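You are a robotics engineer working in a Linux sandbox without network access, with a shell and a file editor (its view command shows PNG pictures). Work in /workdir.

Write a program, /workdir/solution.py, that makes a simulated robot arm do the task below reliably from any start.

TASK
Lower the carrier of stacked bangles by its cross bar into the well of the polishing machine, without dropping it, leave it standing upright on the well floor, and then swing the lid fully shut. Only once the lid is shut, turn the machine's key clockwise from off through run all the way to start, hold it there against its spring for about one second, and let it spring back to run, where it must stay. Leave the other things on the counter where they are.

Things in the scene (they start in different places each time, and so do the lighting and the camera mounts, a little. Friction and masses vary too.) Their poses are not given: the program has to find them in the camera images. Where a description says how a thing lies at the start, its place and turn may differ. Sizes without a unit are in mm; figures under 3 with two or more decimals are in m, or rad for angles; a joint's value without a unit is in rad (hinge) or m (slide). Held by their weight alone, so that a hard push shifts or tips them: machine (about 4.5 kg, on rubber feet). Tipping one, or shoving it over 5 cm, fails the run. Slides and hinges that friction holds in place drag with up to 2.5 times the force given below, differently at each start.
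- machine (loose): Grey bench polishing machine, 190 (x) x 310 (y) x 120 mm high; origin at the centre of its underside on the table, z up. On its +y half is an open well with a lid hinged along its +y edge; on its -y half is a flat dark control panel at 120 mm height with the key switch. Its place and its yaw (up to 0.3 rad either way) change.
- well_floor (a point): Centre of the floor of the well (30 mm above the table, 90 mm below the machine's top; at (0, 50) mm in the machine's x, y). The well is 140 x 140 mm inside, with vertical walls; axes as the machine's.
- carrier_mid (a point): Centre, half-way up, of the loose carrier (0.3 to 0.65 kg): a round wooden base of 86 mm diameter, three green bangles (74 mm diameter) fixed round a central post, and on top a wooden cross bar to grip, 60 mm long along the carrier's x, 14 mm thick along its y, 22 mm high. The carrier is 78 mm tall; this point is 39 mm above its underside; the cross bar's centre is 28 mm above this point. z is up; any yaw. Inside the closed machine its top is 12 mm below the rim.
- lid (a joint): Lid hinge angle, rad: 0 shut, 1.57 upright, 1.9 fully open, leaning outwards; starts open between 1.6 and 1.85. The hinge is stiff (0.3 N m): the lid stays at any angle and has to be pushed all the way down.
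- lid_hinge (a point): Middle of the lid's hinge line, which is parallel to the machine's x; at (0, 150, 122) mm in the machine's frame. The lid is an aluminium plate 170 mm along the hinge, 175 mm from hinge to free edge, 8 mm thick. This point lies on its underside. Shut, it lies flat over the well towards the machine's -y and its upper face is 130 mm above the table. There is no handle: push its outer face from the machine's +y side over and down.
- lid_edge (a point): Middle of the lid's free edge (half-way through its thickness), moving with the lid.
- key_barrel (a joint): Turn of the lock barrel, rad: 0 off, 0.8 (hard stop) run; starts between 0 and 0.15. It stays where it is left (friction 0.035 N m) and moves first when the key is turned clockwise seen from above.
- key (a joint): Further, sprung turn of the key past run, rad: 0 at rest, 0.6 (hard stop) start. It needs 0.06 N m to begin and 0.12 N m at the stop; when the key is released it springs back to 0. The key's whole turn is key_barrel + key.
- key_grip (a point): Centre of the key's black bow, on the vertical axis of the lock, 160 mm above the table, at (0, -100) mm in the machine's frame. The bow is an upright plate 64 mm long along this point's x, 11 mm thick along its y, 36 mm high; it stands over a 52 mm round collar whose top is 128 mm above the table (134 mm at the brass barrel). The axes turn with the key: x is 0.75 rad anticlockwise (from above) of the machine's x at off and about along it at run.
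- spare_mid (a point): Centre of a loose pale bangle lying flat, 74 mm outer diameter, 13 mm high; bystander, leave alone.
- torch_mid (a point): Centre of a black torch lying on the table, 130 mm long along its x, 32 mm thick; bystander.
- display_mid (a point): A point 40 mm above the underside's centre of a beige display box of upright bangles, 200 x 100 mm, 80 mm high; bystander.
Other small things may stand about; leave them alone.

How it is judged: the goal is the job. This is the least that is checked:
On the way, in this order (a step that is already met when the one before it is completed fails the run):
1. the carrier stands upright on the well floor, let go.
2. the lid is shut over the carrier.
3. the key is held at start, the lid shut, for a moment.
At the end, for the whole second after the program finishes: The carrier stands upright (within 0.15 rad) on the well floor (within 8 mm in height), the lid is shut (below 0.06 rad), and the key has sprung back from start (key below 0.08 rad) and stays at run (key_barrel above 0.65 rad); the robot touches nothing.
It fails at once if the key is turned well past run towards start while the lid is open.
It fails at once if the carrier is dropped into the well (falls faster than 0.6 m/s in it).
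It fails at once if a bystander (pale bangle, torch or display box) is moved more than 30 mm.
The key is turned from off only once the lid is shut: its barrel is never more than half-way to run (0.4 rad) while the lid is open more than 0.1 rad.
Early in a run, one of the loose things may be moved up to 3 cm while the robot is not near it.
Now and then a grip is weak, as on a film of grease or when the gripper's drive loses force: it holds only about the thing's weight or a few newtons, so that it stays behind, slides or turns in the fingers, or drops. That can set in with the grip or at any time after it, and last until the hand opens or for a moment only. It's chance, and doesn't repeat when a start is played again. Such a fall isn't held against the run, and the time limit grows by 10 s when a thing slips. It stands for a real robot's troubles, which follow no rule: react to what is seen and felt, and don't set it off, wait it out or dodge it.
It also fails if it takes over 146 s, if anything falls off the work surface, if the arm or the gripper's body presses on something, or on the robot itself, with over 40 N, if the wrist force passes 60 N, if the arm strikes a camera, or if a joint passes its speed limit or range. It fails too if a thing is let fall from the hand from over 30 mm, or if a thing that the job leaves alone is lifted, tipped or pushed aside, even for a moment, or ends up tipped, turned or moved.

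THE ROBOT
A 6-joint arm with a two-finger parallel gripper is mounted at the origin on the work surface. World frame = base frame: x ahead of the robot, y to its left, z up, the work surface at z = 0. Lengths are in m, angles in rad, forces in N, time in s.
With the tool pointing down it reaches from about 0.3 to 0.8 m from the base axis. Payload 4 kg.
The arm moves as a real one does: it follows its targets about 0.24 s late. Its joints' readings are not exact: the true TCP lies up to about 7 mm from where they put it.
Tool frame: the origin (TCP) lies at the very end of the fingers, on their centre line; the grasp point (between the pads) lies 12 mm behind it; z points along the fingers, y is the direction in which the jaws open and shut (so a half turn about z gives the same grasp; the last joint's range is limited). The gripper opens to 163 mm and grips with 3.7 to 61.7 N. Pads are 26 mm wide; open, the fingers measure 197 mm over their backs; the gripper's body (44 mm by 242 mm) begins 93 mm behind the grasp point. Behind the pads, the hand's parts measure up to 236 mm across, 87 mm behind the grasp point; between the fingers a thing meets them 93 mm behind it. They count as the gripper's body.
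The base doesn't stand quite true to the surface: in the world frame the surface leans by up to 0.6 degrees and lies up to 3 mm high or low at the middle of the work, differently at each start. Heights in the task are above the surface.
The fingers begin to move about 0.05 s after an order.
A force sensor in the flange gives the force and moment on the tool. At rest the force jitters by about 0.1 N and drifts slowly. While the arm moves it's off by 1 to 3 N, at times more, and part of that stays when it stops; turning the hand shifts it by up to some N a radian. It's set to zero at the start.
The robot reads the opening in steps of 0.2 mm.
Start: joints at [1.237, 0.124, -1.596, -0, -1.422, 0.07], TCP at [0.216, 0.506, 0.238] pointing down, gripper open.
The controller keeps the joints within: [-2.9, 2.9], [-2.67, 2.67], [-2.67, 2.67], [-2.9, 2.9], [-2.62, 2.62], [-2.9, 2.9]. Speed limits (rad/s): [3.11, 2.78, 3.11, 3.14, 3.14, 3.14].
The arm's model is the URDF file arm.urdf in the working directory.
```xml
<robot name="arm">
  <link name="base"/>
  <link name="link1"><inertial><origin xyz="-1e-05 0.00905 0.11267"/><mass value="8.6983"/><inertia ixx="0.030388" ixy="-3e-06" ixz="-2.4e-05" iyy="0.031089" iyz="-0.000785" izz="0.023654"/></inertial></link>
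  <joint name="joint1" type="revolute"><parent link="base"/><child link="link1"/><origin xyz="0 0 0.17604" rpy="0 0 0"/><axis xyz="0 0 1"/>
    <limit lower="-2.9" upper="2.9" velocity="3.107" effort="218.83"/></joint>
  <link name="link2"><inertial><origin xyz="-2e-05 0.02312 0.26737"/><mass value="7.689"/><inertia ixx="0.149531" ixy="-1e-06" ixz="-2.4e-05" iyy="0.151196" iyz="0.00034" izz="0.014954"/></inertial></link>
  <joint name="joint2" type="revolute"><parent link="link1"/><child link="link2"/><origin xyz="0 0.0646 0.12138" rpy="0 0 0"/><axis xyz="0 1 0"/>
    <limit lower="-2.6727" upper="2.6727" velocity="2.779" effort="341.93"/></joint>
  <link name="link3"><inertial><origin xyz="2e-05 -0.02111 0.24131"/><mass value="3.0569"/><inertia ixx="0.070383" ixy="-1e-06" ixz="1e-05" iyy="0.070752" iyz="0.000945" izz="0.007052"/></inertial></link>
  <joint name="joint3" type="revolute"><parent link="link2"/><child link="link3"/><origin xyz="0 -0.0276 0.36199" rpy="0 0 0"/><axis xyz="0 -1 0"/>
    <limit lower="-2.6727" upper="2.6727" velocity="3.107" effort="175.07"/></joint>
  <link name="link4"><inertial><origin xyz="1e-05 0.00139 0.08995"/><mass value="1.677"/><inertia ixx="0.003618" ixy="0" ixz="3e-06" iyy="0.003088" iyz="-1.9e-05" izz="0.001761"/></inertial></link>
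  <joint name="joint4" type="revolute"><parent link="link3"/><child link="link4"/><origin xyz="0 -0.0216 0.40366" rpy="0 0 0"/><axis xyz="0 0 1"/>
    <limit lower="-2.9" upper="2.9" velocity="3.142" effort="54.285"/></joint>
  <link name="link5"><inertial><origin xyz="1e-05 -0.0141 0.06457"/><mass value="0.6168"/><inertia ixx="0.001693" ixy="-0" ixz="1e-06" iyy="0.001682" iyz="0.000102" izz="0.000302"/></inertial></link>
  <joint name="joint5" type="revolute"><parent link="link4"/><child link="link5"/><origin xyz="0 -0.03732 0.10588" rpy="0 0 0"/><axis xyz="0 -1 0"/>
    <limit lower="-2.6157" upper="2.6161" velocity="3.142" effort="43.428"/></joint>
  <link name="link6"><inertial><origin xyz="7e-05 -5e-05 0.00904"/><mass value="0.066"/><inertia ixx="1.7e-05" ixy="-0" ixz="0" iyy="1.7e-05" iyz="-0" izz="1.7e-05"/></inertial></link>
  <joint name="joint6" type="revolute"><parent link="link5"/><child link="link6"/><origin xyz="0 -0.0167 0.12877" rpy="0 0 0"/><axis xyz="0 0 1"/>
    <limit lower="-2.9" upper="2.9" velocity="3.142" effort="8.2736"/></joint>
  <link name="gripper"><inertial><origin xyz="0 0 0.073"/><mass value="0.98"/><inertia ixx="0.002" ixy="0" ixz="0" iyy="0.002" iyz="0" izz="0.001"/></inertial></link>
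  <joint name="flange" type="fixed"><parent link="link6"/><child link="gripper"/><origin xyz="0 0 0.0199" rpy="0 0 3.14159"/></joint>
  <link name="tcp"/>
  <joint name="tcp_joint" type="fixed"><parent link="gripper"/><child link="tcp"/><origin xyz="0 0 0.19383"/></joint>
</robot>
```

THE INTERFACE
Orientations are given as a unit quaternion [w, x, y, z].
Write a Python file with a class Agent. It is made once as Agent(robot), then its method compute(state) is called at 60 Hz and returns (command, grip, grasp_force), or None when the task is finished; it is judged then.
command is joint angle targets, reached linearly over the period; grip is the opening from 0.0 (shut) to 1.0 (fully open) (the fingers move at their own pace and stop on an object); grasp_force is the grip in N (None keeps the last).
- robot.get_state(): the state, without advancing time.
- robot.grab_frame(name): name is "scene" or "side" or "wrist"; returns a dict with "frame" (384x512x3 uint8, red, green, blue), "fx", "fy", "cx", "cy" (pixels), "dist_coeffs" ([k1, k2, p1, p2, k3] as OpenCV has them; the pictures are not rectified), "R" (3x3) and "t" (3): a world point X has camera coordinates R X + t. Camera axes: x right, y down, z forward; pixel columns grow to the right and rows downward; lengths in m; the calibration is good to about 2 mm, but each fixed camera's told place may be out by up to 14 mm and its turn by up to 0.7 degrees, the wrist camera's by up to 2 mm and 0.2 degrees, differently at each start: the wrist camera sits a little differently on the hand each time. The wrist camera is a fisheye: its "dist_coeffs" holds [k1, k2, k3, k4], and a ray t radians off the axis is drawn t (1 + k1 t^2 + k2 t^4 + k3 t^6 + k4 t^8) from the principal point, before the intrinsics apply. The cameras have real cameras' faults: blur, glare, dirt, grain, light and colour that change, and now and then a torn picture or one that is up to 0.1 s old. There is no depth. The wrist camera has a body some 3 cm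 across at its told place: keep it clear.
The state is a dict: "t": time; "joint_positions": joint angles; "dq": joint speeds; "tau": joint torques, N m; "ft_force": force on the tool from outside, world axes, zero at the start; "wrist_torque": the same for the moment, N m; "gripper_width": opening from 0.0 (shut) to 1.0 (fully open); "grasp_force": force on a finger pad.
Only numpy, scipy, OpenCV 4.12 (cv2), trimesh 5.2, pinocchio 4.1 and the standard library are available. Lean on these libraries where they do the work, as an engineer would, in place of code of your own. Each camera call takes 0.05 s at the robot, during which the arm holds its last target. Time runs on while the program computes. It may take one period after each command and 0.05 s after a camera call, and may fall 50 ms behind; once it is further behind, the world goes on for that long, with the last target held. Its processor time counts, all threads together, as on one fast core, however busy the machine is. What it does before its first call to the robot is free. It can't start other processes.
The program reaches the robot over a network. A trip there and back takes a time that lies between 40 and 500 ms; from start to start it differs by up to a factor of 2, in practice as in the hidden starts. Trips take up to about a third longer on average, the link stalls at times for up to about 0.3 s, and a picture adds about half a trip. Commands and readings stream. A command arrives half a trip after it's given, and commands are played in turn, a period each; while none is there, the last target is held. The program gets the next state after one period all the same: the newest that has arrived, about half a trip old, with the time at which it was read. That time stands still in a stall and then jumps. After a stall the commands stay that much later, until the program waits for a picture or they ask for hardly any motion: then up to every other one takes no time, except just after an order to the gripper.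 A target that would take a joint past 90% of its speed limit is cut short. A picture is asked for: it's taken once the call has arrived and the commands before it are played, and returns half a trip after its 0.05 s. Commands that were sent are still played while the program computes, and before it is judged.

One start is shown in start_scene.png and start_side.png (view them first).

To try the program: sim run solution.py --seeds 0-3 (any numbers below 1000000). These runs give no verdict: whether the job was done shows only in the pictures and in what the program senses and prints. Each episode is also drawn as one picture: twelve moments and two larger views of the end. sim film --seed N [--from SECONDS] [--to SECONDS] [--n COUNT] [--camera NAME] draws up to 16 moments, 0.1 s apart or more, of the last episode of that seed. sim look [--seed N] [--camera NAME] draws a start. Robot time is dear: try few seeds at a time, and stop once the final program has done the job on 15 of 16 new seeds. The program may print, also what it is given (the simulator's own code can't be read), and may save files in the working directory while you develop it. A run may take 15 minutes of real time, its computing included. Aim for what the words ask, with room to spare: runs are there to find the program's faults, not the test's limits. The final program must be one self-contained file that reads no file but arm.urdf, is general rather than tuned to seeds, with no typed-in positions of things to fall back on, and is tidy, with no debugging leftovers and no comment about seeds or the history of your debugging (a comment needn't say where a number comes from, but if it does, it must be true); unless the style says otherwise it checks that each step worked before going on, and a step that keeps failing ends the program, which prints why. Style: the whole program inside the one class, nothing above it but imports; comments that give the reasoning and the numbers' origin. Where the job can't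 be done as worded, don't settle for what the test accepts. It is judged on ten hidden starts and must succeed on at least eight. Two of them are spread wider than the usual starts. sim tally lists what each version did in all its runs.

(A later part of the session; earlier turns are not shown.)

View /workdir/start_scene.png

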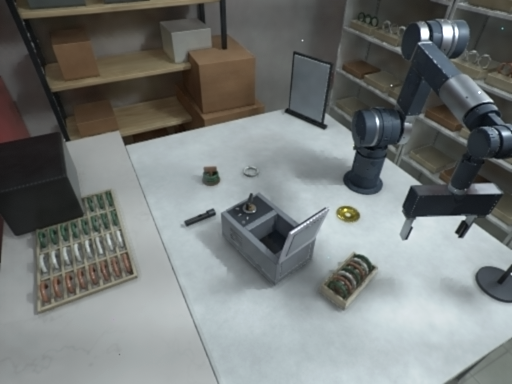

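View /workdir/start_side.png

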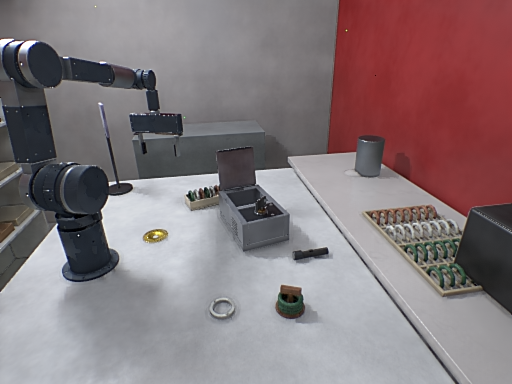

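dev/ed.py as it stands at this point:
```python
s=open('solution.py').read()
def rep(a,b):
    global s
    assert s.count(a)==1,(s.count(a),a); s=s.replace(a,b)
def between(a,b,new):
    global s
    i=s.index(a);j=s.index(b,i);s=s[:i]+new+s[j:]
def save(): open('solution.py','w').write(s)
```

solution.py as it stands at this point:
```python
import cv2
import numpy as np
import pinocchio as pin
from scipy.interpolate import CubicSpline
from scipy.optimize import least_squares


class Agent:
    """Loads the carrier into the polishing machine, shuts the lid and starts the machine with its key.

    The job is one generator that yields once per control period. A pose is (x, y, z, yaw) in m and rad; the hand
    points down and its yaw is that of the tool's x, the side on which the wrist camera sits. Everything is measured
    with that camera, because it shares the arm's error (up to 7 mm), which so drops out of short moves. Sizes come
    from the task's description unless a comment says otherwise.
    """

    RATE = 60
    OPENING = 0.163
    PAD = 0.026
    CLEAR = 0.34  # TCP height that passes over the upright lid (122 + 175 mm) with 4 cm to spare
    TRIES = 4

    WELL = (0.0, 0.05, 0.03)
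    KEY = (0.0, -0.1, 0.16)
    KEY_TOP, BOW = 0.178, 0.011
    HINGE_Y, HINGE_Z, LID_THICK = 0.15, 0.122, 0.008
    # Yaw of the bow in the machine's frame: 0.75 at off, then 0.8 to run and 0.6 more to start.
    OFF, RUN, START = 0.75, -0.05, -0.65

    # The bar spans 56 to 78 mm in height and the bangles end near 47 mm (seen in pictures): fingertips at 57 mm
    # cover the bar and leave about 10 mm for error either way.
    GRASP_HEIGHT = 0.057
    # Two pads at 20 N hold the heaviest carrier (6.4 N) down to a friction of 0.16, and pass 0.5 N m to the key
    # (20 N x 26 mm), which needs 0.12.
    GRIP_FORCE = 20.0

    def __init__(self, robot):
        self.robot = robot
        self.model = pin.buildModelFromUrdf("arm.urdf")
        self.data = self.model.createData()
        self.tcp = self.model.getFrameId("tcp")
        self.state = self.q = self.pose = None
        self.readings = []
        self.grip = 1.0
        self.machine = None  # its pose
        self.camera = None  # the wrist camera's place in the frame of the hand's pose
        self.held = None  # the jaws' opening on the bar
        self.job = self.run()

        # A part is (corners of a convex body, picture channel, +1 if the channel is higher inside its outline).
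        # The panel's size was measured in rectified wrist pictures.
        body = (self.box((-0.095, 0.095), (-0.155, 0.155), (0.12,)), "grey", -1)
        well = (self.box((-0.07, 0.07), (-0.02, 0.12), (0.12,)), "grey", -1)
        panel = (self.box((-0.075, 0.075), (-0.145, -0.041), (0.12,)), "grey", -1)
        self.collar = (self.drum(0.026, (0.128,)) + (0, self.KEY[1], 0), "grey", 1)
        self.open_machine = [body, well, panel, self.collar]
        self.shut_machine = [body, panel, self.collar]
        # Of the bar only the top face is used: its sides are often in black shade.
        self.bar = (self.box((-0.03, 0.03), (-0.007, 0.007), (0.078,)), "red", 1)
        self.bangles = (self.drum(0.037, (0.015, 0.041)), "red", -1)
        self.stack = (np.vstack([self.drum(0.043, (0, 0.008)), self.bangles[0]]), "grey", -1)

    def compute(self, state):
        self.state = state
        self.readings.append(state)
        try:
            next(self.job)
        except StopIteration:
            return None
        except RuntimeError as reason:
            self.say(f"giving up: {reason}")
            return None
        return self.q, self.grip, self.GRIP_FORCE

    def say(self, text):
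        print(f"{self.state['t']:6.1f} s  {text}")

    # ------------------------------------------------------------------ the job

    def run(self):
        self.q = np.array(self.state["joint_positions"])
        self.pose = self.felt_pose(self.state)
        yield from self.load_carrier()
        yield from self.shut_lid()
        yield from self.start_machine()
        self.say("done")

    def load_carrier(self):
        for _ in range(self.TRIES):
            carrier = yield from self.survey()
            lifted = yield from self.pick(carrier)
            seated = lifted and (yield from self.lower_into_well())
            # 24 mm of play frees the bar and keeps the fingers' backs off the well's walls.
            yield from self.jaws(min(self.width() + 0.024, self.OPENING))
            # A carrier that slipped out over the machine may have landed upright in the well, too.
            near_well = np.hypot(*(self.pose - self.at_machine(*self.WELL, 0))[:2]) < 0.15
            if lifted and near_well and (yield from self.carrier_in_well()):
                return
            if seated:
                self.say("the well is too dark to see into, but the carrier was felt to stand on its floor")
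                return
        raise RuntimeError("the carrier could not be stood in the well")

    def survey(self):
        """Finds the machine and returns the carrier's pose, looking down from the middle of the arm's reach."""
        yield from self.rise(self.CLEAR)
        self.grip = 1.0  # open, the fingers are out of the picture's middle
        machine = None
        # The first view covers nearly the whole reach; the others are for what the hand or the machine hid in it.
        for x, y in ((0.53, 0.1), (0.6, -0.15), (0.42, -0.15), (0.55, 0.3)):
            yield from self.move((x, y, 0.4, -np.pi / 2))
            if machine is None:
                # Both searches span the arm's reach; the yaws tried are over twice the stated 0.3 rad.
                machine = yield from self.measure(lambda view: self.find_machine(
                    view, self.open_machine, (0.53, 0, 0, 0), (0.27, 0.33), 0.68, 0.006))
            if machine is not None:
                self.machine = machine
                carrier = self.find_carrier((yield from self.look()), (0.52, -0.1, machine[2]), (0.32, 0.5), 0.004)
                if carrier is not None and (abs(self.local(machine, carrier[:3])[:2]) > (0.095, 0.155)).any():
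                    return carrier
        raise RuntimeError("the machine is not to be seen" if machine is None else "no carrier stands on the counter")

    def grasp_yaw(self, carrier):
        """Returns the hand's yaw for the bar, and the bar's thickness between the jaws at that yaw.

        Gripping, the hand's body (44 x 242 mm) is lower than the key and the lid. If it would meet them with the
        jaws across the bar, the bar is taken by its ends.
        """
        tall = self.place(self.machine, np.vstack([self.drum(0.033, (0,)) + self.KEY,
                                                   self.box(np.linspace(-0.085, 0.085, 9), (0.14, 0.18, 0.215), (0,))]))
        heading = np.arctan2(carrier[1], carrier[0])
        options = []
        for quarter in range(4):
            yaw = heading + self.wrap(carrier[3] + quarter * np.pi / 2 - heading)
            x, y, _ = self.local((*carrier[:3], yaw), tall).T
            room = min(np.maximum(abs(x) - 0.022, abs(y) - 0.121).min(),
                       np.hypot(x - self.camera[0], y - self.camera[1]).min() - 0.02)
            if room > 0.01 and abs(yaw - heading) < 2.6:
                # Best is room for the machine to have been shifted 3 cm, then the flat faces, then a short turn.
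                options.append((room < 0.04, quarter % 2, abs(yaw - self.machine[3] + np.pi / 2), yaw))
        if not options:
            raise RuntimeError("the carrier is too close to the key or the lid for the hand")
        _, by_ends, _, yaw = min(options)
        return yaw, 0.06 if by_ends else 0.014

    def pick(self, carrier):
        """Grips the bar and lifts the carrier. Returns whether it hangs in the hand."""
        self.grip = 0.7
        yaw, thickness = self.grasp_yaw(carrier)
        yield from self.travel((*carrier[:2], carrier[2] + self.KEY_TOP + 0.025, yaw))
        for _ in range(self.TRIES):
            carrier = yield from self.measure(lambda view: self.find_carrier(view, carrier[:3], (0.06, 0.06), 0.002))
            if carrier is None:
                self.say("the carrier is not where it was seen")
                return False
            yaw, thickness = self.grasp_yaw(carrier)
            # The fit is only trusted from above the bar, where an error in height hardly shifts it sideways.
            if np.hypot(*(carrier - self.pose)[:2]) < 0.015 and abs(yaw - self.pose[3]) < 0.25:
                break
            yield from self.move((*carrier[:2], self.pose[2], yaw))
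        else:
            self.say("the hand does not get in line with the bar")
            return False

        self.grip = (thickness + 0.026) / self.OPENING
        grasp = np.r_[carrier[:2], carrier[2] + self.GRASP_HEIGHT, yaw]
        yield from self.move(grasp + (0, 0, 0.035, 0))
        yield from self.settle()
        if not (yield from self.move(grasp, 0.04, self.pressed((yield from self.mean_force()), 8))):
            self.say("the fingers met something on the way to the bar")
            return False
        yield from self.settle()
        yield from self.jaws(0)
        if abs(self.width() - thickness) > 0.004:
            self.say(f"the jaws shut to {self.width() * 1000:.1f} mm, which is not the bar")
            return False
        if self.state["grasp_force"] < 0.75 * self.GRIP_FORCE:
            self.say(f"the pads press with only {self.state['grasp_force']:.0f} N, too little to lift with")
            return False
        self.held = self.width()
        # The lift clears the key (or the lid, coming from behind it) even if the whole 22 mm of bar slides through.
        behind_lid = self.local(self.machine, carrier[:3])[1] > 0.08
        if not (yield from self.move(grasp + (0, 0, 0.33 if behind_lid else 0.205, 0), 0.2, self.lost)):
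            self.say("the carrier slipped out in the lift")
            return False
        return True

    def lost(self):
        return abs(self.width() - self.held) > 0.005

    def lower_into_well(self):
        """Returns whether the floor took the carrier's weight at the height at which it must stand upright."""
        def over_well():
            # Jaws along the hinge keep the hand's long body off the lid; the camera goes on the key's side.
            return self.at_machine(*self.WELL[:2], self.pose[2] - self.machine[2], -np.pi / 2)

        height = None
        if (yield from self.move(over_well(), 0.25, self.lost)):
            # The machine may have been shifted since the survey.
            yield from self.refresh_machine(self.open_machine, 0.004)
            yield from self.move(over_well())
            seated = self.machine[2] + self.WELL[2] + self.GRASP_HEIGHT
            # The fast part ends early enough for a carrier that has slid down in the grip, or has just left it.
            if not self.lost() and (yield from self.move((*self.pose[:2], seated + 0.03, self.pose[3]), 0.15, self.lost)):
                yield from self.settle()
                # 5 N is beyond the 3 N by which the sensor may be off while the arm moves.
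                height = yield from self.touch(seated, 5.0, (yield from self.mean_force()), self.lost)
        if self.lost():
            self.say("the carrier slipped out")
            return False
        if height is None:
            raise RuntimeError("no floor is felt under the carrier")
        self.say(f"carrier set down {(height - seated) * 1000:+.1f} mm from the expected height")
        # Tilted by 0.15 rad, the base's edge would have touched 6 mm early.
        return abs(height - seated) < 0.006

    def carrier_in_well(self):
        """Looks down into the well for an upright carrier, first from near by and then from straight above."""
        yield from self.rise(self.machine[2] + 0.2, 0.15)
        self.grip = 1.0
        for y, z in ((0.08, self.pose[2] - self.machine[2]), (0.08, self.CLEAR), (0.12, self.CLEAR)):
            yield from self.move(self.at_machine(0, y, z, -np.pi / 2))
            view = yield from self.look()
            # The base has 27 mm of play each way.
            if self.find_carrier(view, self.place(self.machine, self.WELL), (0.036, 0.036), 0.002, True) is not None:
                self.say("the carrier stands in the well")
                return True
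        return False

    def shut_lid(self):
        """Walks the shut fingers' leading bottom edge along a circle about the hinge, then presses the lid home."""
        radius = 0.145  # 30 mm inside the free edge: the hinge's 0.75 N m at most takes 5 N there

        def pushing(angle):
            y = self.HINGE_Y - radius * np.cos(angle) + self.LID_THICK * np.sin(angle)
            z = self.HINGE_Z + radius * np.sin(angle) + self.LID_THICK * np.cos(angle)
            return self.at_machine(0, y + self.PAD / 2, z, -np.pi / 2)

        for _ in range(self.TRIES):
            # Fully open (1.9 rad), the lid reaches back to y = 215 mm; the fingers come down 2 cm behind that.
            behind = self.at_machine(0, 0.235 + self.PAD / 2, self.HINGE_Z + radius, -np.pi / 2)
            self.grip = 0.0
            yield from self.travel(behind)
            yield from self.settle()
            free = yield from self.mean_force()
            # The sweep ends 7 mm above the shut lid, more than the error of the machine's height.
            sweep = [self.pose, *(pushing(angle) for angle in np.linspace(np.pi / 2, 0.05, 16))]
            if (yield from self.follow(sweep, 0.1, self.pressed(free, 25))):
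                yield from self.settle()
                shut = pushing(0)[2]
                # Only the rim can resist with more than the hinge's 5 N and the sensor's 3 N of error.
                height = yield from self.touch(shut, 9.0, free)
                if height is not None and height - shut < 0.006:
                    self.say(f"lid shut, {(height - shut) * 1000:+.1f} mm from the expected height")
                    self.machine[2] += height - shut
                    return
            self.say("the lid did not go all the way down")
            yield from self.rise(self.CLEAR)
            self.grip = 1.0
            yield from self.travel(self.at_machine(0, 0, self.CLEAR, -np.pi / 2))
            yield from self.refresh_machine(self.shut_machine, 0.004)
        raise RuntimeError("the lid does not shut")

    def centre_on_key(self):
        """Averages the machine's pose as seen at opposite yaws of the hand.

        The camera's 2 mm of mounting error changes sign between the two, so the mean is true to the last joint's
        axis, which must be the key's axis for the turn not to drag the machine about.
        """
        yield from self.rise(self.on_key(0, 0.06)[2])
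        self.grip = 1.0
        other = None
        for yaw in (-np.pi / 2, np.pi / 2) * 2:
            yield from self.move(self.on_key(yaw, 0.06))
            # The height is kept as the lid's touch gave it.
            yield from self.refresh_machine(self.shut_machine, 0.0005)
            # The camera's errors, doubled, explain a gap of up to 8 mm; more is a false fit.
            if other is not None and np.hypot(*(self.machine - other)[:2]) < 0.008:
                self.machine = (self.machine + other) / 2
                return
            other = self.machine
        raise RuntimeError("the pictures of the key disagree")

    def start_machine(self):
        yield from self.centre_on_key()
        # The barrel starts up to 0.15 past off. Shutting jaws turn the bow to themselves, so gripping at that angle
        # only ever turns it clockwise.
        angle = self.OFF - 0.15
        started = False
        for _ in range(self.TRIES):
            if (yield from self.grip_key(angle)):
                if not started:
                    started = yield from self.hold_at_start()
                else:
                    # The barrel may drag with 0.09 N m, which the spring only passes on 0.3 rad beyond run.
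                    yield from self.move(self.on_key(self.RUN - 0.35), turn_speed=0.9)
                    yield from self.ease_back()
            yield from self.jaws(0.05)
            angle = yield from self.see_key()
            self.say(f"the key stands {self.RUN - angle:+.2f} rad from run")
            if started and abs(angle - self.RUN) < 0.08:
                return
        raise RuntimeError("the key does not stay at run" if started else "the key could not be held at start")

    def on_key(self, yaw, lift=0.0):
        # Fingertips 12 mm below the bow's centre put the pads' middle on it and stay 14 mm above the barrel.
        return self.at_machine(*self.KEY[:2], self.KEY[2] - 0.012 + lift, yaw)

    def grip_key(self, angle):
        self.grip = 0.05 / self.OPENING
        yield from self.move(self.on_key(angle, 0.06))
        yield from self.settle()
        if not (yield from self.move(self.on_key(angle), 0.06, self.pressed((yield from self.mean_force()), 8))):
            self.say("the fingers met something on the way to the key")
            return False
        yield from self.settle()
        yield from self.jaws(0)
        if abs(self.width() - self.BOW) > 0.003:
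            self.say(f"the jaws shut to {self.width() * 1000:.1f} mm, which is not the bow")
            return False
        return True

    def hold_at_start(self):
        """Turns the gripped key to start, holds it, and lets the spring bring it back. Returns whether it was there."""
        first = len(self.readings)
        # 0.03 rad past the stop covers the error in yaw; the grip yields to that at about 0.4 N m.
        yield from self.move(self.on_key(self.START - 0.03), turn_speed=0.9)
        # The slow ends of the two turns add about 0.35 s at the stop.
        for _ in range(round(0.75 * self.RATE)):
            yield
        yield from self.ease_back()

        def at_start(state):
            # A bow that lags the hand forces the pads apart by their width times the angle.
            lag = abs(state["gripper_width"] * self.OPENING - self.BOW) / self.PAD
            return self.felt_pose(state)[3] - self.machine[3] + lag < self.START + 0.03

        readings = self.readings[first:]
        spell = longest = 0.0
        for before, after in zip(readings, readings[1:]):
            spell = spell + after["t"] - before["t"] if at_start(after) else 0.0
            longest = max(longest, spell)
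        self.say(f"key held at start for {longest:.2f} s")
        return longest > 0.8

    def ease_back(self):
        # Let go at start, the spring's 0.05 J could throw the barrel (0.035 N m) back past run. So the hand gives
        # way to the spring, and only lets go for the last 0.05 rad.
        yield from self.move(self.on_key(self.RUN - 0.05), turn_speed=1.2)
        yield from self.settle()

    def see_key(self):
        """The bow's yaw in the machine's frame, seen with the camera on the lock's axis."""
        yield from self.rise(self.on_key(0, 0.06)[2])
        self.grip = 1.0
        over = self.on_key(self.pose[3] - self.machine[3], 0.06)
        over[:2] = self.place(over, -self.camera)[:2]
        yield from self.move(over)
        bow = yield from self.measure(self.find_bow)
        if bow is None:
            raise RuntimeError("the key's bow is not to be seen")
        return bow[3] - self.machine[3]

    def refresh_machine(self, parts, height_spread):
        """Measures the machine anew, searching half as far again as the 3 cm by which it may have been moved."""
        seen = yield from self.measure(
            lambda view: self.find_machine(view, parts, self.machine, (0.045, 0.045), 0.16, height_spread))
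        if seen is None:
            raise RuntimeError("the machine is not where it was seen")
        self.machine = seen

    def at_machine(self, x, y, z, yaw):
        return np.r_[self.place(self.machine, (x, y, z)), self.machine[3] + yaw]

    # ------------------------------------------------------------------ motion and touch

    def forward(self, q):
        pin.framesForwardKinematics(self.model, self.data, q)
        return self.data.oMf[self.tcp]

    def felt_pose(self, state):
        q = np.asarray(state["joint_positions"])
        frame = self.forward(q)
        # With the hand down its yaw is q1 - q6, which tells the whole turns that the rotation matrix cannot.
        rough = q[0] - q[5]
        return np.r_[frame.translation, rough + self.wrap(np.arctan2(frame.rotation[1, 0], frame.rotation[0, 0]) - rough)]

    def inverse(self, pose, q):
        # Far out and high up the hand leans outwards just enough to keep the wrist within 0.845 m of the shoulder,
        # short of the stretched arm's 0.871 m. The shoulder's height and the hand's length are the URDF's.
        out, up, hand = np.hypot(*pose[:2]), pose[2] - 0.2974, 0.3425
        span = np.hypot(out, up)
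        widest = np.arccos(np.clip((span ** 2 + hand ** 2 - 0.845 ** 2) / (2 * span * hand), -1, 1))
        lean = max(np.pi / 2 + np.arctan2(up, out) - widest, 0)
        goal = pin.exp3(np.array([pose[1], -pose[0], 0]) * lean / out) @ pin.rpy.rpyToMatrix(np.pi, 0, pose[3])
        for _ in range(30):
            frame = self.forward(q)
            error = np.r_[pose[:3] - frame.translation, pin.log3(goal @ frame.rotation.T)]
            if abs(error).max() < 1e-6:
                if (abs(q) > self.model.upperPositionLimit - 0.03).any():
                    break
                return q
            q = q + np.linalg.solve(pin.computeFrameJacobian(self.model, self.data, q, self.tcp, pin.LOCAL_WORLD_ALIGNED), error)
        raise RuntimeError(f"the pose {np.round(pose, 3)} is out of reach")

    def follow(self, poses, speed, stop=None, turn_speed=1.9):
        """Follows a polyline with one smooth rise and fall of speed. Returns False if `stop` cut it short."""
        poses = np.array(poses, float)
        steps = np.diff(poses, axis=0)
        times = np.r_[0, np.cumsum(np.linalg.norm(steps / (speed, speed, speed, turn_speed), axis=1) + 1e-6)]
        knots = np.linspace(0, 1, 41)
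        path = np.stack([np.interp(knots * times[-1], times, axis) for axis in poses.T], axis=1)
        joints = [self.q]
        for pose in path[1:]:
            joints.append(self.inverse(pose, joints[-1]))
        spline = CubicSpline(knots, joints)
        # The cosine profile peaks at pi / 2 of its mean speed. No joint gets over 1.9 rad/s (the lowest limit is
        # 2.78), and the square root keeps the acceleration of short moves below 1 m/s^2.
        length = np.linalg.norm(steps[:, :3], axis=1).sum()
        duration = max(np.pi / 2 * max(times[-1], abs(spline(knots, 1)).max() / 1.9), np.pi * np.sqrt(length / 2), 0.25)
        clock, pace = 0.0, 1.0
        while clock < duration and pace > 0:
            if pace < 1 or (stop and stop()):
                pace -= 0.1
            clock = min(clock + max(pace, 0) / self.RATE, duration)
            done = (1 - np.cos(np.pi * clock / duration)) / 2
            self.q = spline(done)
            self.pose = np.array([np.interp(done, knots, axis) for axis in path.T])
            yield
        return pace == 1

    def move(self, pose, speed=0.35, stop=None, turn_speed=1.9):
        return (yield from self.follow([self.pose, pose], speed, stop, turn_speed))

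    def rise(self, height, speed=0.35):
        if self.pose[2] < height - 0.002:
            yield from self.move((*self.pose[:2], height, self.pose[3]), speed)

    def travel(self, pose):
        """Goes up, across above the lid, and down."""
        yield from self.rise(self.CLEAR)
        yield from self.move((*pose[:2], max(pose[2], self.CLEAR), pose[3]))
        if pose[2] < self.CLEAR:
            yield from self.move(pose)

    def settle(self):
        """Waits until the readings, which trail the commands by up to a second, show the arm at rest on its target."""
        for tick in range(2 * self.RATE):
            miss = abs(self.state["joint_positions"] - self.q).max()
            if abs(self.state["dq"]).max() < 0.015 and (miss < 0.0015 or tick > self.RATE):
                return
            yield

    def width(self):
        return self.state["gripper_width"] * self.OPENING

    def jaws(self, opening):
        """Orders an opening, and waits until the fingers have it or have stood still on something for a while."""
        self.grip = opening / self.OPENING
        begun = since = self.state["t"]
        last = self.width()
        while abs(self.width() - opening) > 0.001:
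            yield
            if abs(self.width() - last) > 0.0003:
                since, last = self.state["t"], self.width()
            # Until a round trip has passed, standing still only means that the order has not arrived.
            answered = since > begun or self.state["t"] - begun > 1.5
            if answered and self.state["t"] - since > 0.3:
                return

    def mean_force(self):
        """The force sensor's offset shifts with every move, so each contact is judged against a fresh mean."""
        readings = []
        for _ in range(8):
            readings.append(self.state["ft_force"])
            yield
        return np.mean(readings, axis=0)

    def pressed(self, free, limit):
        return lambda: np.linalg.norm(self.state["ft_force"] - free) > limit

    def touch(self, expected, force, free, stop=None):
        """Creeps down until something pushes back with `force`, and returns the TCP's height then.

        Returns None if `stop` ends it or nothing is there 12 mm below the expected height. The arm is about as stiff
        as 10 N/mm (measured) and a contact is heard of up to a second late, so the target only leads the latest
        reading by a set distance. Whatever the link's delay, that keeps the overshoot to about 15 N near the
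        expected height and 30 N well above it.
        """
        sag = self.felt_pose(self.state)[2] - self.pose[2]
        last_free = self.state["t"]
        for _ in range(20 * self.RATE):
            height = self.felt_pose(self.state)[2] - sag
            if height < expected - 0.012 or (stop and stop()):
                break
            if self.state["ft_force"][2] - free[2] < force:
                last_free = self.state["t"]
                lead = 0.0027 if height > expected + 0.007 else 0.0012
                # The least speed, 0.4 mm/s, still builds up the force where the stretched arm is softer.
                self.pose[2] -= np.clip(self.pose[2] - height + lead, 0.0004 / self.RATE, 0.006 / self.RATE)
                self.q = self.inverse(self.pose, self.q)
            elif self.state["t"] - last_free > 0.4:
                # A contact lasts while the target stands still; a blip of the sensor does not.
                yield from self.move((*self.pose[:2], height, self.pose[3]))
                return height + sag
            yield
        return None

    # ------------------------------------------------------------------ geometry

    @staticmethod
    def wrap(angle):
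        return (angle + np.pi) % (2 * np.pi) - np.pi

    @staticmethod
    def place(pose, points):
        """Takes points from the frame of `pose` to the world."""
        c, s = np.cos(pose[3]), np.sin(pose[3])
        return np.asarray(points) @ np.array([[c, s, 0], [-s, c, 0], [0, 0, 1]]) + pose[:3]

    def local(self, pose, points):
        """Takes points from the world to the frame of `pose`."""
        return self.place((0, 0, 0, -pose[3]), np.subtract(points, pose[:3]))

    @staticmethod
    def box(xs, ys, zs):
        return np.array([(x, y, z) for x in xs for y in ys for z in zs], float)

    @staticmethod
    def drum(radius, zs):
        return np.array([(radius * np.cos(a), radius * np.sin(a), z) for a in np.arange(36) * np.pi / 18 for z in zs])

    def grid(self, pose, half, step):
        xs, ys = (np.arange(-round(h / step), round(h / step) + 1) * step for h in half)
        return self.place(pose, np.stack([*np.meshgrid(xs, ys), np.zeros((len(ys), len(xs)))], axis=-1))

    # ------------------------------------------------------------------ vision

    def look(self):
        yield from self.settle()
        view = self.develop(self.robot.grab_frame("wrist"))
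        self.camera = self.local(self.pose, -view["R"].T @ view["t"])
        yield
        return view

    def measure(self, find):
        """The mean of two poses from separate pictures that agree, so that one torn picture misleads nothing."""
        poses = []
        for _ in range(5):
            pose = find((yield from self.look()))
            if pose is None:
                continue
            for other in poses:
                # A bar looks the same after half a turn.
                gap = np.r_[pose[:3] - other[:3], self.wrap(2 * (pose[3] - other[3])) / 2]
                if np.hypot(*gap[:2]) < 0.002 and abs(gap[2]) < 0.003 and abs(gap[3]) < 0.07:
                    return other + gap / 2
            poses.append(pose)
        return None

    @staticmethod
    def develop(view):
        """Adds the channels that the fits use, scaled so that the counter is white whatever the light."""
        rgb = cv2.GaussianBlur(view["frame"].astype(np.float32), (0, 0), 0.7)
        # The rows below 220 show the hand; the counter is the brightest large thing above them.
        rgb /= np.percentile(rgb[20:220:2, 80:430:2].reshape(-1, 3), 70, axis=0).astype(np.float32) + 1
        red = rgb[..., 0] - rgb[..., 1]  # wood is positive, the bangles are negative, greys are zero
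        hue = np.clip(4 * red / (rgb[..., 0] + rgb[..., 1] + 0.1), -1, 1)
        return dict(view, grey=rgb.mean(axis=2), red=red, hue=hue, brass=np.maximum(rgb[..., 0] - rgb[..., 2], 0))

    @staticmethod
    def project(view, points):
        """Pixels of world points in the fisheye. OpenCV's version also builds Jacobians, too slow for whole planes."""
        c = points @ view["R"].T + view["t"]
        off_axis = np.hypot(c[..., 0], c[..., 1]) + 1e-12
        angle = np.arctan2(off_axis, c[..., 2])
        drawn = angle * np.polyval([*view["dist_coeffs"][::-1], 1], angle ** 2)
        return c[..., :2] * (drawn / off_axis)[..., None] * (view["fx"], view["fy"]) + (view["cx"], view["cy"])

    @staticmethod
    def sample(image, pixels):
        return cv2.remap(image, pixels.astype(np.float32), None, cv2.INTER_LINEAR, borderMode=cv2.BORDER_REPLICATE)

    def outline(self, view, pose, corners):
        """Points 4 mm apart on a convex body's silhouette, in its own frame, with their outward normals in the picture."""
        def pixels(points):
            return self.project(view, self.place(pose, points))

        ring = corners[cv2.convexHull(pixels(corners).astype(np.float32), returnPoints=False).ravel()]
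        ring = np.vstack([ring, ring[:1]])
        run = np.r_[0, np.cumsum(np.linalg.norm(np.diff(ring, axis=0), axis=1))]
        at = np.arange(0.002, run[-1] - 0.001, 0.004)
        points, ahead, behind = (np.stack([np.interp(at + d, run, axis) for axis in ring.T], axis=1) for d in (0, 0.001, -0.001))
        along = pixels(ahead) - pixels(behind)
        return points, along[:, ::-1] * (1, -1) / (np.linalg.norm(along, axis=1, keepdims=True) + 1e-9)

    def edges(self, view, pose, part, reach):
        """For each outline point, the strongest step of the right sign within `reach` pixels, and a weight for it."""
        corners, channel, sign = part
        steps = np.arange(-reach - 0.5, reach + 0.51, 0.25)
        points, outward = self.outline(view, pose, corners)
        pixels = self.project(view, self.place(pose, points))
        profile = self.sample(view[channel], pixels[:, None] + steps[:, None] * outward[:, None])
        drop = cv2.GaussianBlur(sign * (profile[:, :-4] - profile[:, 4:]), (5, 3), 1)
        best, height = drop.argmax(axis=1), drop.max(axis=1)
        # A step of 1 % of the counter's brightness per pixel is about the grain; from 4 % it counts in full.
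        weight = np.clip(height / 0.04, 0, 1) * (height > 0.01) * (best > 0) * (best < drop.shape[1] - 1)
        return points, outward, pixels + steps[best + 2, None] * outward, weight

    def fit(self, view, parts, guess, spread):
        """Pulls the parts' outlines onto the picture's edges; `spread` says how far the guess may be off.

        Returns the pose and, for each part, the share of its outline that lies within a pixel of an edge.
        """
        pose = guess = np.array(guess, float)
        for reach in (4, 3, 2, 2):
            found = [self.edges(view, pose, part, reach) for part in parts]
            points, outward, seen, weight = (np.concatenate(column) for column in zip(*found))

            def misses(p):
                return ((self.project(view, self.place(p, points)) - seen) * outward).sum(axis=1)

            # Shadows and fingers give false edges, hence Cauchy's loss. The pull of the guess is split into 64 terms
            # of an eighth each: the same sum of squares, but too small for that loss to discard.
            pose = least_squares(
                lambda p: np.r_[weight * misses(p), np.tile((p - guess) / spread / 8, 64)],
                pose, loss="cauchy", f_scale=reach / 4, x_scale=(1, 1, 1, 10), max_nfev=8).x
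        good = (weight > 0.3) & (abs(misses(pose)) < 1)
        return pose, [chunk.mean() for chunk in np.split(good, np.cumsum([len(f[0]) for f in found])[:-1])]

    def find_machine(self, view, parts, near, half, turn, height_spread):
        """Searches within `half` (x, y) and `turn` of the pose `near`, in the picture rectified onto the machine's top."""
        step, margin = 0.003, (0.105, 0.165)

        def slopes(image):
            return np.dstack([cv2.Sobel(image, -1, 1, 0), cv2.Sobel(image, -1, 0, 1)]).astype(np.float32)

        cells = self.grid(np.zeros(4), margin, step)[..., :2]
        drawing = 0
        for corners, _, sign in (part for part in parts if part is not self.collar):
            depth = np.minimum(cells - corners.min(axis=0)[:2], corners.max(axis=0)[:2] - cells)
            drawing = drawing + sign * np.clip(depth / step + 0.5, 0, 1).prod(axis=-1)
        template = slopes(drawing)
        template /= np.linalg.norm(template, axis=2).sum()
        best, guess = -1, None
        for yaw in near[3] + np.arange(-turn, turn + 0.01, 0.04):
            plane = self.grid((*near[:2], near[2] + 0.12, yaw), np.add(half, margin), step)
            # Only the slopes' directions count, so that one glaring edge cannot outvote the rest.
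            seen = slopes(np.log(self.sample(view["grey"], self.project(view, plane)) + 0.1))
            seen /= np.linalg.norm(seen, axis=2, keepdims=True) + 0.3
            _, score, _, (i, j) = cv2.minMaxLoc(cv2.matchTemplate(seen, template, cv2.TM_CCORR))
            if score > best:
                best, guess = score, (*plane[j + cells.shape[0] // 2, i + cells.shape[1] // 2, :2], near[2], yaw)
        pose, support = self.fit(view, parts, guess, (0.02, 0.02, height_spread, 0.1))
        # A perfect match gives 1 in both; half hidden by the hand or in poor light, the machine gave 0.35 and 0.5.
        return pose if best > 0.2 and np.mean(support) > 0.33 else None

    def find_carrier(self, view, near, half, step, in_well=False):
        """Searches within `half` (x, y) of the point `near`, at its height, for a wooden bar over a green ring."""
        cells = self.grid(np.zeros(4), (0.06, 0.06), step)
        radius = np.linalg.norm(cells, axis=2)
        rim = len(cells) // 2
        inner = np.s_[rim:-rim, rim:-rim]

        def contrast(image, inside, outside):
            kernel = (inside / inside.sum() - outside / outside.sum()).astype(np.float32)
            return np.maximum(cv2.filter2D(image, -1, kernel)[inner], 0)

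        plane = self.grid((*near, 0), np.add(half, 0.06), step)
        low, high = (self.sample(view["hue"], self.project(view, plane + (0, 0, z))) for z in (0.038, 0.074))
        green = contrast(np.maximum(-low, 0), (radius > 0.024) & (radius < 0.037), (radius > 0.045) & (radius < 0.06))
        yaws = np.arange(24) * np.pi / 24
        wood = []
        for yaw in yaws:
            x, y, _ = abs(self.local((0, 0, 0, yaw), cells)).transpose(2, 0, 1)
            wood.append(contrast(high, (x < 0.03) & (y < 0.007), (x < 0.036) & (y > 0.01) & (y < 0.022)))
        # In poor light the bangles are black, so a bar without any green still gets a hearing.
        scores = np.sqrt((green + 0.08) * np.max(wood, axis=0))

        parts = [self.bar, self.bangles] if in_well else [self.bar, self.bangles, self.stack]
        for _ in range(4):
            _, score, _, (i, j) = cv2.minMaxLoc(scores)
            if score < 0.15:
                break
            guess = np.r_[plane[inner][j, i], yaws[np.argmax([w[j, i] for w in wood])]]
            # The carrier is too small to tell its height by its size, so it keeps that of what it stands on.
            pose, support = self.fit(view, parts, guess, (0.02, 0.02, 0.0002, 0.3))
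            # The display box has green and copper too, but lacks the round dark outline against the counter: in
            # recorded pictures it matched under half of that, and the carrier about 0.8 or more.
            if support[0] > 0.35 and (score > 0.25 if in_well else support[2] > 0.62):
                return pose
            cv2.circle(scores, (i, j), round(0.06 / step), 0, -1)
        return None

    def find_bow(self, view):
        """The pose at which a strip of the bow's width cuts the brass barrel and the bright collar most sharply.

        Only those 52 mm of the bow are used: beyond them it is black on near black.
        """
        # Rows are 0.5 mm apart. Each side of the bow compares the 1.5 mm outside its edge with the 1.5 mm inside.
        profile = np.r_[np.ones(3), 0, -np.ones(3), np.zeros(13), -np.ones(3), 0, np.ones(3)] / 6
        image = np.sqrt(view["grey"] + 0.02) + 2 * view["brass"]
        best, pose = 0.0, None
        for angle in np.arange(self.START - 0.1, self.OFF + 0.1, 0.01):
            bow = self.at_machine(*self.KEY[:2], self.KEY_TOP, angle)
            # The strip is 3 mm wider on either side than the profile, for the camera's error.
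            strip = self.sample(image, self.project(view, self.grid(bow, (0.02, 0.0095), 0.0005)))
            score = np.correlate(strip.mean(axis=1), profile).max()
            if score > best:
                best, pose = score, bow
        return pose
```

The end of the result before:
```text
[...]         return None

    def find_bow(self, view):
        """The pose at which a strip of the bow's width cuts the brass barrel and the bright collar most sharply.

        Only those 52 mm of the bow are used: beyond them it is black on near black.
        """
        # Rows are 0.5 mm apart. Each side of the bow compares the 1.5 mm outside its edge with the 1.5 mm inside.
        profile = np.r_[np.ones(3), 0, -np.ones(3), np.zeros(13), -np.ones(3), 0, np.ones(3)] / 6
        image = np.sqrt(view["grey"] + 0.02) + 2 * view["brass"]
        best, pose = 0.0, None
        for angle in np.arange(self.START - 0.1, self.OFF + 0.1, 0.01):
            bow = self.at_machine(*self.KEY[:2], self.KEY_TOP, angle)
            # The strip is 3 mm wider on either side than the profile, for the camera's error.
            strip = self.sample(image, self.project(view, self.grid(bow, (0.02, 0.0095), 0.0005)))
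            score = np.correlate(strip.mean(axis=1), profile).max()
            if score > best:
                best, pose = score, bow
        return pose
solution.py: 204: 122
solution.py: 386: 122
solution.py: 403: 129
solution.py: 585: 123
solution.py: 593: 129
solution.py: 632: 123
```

```bash
cd /workdir; cat > dev/edit.py <<'E'
from ed import *
rep("the well is too dark to see into, but the carrier was felt to stand on its floor","the carrier does not show in the dark well, but was felt to stand on its floor")
rep("Only those 52 mm of the bow are used: beyond them it is black on near black.","Only the bow's middle 40 mm are used: beyond the collar it is black on near black.")
rep('''            if not self.lost() and (yield from self.move((*self.pose[:2], seated + 0.03, self.pose[3]), 0.15, self.lost)):
''','''            above = (*self.pose[:2], seated + 0.03, self.pose[3])
            if not self.lost() and (yield from self.move(above, 0.15, self.lost)):
''')
rep('''        return np.r_[frame.translation, rough + self.wrap(np.arctan2(frame.rotation[1, 0], frame.rotation[0, 0]) - rough)]
''','''        yaw = np.arctan2(frame.rotation[1, 0], frame.rotation[0, 0])
        return np.r_[frame.translation, rough + self.wrap(yaw - rough)]
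''')
rep('''            q = q + np.linalg.solve(pin.computeFrameJacobian(self.model, self.data, q, self.tcp, pin.LOCAL_WORLD_ALIGNED), error)
''','''            jacobian = pin.computeFrameJacobian(self.model, self.data, q, self.tcp, pin.LOCAL_WORLD_ALIGNED)
            q = q + np.linalg.solve(jacobian, error)
''')
rep("in its own frame, with their outward normals in the picture.","in its own frame, and their normals in the picture.")
rep('''(np.stack([np.interp(at + d, run, axis) for axis in ring.T], axis=1) for d in (0, 0.001, -0.001))''','''(np.stack([np.interp(at + shift, run, axis) for axis in ring.T], axis=1)
                                 for shift in (0, 0.001, -0.001))''')
rep("in the picture rectified onto the machine's top.","in the picture rectified onto its top.")
rep("            # A perfect","            # A perfect") if False else None
rep("the machine gave 0.35 and 0.5.","the machine gave 0.35 and 0.5.")
save()
E
PYTHONPATH=dev python dev/edit.py; awk 'length>120' solution.py; sim run solution.py --seeds 100-103
```

```text
seed 100: ran (68.93 s, 1.34 s of it while the program computed)
  peaks (forces smoothed over 0.04 s; joint_speed as a share of its limit): {'wrist_N': 20.56, 'joint_speed': 0.6}
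  printed:
      31.8 s  carrier set down -1.0 mm from the expected height
      35.1 s  the carrier stands in the well
      46.6 s  lid shut, -0.5 mm from the expected height
      63.7 s  key held at start for 1.13 s
      67.4 s  the key stands -0.00 rad from run
      67.4 s  done
seed 101: ran (75.47 s, 0.82 s of it while the program computed)
  peaks (forces smoothed over 0.04 s; joint_speed as a share of its limit): {'wrist_N': 21.6, 'joint_speed': 0.6}
  printed:
      34.7 s  carrier set down -4.0 mm from the expected height
      38.5 s  the carrier stands in the well
      51.1 s  lid shut, -1.0 mm from the expected height
      69.5 s  key held at start for 1.13 s
      73.8 s  the key stands -0.00 rad from run
      73.8 s  done
seed 102: ran (68.59 s, 0.9 s of it while the program computed)
  peaks (forces smoothed over 0.04 s; joint_speed as a share of its limit): {'wrist_N': 21.74, 'joint_speed': 0.6}
  printed:
      30.9 s  carrier set down +1.9 mm from the expected height
      34.3 s  the carrier stands in the well
      45.6 s  lid shut, +2.1 mm from the expected height
      63.2 s  key held at start for 1.13 s
      67.0 s  the key stands -0.00 rad from run
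      67.0 s  done
seed 103: ran (77.41 s, 0.97 s of it while the program computed)
  peaks (forces smoothed over 0.04 s; joint_speed as a share of its limit): {'wrist_N': 17.52, 'joint_speed': 0.6}
  printed:
      39.3 s  carrier set down -0.1 mm from the expected height
      42.7 s  the carrier stands in the well
      54.6 s  lid shut, +0.5 mm from the expected height
      72.0 s  key held at start for 1.12 s
      75.8 s  the key stands +0.01 rad from run
      75.8 s  done
seed 100 drawn, picture: /workdir/pics/film_19_100.png
seed 101 drawn, picture: /workdir/pics/film_19_101.png
seed 102 drawn, picture: /workdir/pics/film_19_102.png
seed 103 drawn, picture: /workdir/pics/film_19_103.png
4 run
```

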